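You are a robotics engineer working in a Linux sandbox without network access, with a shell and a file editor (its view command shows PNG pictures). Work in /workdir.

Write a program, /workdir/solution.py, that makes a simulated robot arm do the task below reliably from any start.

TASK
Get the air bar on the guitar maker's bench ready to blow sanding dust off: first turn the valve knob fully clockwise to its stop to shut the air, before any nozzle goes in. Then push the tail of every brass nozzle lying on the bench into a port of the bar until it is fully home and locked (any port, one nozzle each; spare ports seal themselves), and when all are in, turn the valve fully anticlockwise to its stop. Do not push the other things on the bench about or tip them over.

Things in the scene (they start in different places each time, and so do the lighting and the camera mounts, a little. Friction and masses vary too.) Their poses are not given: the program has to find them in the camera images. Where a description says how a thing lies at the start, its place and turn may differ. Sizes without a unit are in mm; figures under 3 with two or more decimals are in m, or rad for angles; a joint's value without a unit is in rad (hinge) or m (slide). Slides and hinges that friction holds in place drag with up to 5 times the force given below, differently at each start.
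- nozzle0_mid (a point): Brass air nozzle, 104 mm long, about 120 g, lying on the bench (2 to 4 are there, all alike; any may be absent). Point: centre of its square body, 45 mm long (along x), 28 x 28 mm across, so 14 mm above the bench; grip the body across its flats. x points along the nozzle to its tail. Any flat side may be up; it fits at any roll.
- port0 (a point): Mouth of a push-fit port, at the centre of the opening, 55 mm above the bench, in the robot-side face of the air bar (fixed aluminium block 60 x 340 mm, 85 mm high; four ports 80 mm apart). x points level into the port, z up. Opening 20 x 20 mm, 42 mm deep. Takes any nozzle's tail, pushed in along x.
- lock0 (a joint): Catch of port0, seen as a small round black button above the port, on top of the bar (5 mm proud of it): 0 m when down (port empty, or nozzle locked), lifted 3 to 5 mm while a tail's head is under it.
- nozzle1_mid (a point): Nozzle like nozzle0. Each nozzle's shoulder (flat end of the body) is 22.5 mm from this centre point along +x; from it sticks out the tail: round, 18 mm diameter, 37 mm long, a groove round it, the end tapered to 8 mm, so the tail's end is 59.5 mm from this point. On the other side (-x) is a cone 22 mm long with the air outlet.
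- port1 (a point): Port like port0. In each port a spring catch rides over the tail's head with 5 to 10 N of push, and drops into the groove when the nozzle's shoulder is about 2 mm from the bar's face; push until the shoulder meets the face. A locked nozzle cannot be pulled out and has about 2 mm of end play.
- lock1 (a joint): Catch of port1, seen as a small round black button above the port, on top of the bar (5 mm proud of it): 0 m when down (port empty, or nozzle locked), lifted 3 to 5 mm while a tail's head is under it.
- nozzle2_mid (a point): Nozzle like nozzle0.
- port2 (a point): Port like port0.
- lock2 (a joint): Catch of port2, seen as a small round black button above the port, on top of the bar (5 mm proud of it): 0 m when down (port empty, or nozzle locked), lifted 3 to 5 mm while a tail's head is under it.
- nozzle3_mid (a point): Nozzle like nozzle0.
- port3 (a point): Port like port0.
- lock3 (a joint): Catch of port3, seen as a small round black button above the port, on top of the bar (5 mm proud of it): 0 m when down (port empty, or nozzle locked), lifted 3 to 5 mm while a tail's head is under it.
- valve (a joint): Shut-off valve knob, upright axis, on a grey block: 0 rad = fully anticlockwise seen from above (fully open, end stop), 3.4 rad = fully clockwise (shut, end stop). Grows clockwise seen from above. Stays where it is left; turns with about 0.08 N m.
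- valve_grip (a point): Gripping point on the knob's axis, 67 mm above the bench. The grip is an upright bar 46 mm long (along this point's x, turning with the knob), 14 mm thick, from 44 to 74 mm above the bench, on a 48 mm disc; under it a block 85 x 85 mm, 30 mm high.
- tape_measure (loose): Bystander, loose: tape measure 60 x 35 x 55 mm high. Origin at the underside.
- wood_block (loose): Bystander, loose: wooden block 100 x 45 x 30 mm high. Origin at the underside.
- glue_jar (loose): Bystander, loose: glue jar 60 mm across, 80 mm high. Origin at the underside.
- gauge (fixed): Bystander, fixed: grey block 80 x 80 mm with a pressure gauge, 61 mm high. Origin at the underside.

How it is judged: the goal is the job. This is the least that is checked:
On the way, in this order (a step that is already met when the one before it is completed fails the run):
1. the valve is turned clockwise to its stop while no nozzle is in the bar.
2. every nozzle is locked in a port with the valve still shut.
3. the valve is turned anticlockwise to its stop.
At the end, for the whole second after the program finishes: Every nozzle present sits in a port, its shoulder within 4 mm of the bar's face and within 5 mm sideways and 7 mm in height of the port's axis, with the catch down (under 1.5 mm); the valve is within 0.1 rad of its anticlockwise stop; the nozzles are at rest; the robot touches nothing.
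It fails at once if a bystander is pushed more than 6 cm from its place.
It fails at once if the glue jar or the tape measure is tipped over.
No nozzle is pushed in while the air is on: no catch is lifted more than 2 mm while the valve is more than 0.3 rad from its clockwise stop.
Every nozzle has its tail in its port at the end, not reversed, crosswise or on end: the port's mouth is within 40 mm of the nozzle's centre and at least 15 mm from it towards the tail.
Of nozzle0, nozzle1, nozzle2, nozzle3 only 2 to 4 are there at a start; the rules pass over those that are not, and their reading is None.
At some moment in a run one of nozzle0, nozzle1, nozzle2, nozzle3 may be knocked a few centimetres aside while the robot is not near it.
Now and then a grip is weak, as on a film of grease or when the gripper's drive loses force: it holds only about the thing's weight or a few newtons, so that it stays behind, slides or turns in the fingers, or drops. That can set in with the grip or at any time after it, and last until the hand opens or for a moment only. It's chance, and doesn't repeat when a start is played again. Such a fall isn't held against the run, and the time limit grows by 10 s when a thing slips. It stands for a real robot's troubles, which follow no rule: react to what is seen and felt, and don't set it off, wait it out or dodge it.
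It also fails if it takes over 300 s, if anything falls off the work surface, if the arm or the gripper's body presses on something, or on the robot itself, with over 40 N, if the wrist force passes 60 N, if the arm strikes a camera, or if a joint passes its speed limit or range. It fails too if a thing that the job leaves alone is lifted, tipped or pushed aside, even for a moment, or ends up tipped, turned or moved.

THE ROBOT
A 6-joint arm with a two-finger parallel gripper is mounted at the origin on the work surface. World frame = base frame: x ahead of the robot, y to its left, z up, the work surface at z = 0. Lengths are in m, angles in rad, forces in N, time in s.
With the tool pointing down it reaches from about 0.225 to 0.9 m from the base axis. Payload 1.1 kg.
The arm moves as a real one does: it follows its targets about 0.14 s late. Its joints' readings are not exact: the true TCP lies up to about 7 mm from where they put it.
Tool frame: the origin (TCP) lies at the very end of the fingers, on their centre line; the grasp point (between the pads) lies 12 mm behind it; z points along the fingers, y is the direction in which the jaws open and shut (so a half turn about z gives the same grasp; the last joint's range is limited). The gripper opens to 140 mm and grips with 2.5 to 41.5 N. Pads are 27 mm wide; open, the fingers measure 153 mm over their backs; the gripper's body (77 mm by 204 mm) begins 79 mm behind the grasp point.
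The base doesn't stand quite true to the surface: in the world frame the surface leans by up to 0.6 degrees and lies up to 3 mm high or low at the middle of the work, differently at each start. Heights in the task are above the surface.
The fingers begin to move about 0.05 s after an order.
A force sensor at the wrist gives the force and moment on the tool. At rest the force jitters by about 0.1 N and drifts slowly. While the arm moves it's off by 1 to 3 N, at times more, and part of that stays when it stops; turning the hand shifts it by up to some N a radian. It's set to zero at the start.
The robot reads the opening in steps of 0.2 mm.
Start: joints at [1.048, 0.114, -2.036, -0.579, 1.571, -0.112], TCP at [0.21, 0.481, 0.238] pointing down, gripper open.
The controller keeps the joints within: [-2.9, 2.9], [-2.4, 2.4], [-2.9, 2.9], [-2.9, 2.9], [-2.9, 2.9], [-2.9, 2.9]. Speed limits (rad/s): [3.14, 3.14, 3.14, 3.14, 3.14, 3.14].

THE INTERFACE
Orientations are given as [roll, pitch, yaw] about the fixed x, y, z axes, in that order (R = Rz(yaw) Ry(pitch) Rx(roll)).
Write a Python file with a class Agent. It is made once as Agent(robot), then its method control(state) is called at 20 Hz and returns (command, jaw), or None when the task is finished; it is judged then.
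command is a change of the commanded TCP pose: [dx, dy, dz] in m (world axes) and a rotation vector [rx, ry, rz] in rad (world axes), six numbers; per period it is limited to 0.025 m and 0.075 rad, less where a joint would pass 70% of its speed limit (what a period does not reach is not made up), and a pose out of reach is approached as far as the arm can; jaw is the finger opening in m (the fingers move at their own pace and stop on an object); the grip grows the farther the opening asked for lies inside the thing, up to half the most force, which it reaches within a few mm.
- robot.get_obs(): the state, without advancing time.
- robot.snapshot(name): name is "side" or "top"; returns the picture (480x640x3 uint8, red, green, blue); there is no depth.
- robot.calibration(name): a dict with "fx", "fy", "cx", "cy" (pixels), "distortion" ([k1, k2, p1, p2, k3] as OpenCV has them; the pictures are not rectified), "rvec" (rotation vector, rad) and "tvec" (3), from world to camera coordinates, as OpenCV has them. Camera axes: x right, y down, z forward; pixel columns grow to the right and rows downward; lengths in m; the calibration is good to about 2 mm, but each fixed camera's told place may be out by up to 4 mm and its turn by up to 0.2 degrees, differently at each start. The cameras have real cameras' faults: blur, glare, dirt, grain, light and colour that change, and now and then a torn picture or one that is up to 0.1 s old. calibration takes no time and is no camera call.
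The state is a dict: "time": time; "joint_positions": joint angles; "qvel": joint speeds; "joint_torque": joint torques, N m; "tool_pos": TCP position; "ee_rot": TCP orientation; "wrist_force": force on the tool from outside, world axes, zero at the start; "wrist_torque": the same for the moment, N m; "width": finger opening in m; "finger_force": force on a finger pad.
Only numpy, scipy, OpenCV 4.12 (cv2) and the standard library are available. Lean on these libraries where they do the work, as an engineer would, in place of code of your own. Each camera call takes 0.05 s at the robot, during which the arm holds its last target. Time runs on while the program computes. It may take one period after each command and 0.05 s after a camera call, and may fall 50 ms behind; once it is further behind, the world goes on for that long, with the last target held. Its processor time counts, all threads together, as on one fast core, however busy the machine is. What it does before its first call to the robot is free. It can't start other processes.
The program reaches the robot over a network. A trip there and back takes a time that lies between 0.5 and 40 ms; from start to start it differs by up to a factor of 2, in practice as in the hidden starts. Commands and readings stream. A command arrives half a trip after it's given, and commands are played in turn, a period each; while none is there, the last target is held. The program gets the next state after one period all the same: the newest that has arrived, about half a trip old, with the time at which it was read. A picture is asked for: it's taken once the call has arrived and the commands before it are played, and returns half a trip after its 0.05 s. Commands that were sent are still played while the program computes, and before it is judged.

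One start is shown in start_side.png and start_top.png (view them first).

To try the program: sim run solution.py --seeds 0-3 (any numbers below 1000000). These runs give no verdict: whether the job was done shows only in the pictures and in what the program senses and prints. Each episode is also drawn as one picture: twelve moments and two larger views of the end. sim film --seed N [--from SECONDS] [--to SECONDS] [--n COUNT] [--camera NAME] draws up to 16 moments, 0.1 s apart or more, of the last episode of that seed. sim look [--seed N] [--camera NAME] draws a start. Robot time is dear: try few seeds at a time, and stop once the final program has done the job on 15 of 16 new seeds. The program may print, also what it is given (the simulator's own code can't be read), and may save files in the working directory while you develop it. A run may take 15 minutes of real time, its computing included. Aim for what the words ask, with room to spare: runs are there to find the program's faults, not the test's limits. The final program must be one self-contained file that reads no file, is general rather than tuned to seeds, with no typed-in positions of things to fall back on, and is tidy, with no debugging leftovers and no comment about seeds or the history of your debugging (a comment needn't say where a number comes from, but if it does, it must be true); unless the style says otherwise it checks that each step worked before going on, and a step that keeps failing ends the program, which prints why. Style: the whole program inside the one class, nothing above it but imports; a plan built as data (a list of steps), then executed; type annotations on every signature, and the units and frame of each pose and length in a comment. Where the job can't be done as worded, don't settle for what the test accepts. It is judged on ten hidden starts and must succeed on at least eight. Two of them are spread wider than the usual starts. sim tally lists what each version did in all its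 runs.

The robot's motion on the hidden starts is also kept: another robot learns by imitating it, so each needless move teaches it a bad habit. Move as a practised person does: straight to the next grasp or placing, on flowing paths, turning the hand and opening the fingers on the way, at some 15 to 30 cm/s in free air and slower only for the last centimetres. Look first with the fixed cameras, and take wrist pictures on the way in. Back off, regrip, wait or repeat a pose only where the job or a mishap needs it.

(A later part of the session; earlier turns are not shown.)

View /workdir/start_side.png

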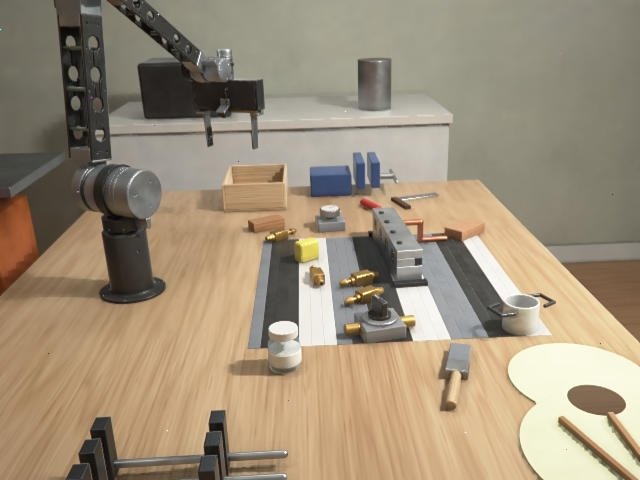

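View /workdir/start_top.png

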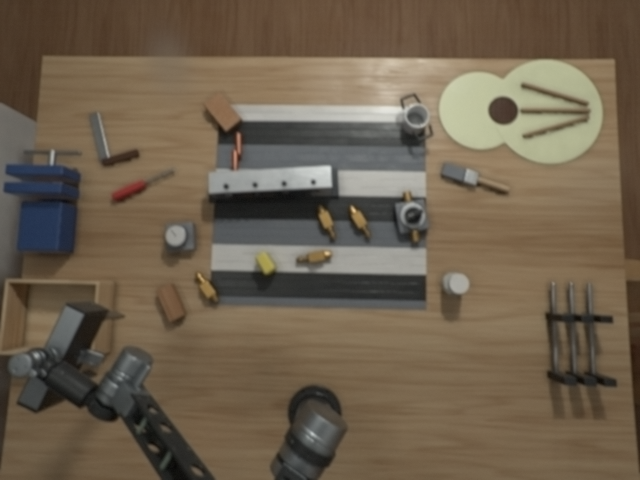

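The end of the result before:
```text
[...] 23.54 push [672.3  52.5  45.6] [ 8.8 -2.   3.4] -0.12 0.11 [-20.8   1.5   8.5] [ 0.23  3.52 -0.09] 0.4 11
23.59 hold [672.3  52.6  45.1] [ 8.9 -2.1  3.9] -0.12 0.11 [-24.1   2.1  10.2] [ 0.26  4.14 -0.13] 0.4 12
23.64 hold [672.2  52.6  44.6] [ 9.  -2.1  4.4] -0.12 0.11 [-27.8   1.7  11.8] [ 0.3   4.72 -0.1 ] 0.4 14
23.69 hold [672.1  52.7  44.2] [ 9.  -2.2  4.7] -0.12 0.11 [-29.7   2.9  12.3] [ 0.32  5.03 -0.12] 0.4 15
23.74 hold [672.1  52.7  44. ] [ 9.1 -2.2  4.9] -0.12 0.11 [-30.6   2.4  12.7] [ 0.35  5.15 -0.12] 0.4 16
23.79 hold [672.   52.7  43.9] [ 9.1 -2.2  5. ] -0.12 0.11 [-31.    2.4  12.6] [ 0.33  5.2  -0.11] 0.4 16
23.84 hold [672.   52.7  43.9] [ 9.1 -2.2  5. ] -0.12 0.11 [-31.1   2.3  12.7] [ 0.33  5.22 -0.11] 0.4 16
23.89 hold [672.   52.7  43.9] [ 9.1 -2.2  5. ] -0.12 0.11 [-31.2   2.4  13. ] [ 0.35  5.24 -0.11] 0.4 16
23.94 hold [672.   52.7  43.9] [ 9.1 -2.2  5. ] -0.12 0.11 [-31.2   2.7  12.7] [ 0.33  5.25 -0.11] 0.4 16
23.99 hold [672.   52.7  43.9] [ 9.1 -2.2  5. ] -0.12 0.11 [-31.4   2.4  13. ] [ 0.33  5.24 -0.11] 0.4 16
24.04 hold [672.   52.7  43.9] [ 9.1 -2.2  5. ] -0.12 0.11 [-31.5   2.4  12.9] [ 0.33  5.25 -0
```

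View /workdir/pics/a.png

View /workdir/pics/film_17_10.png

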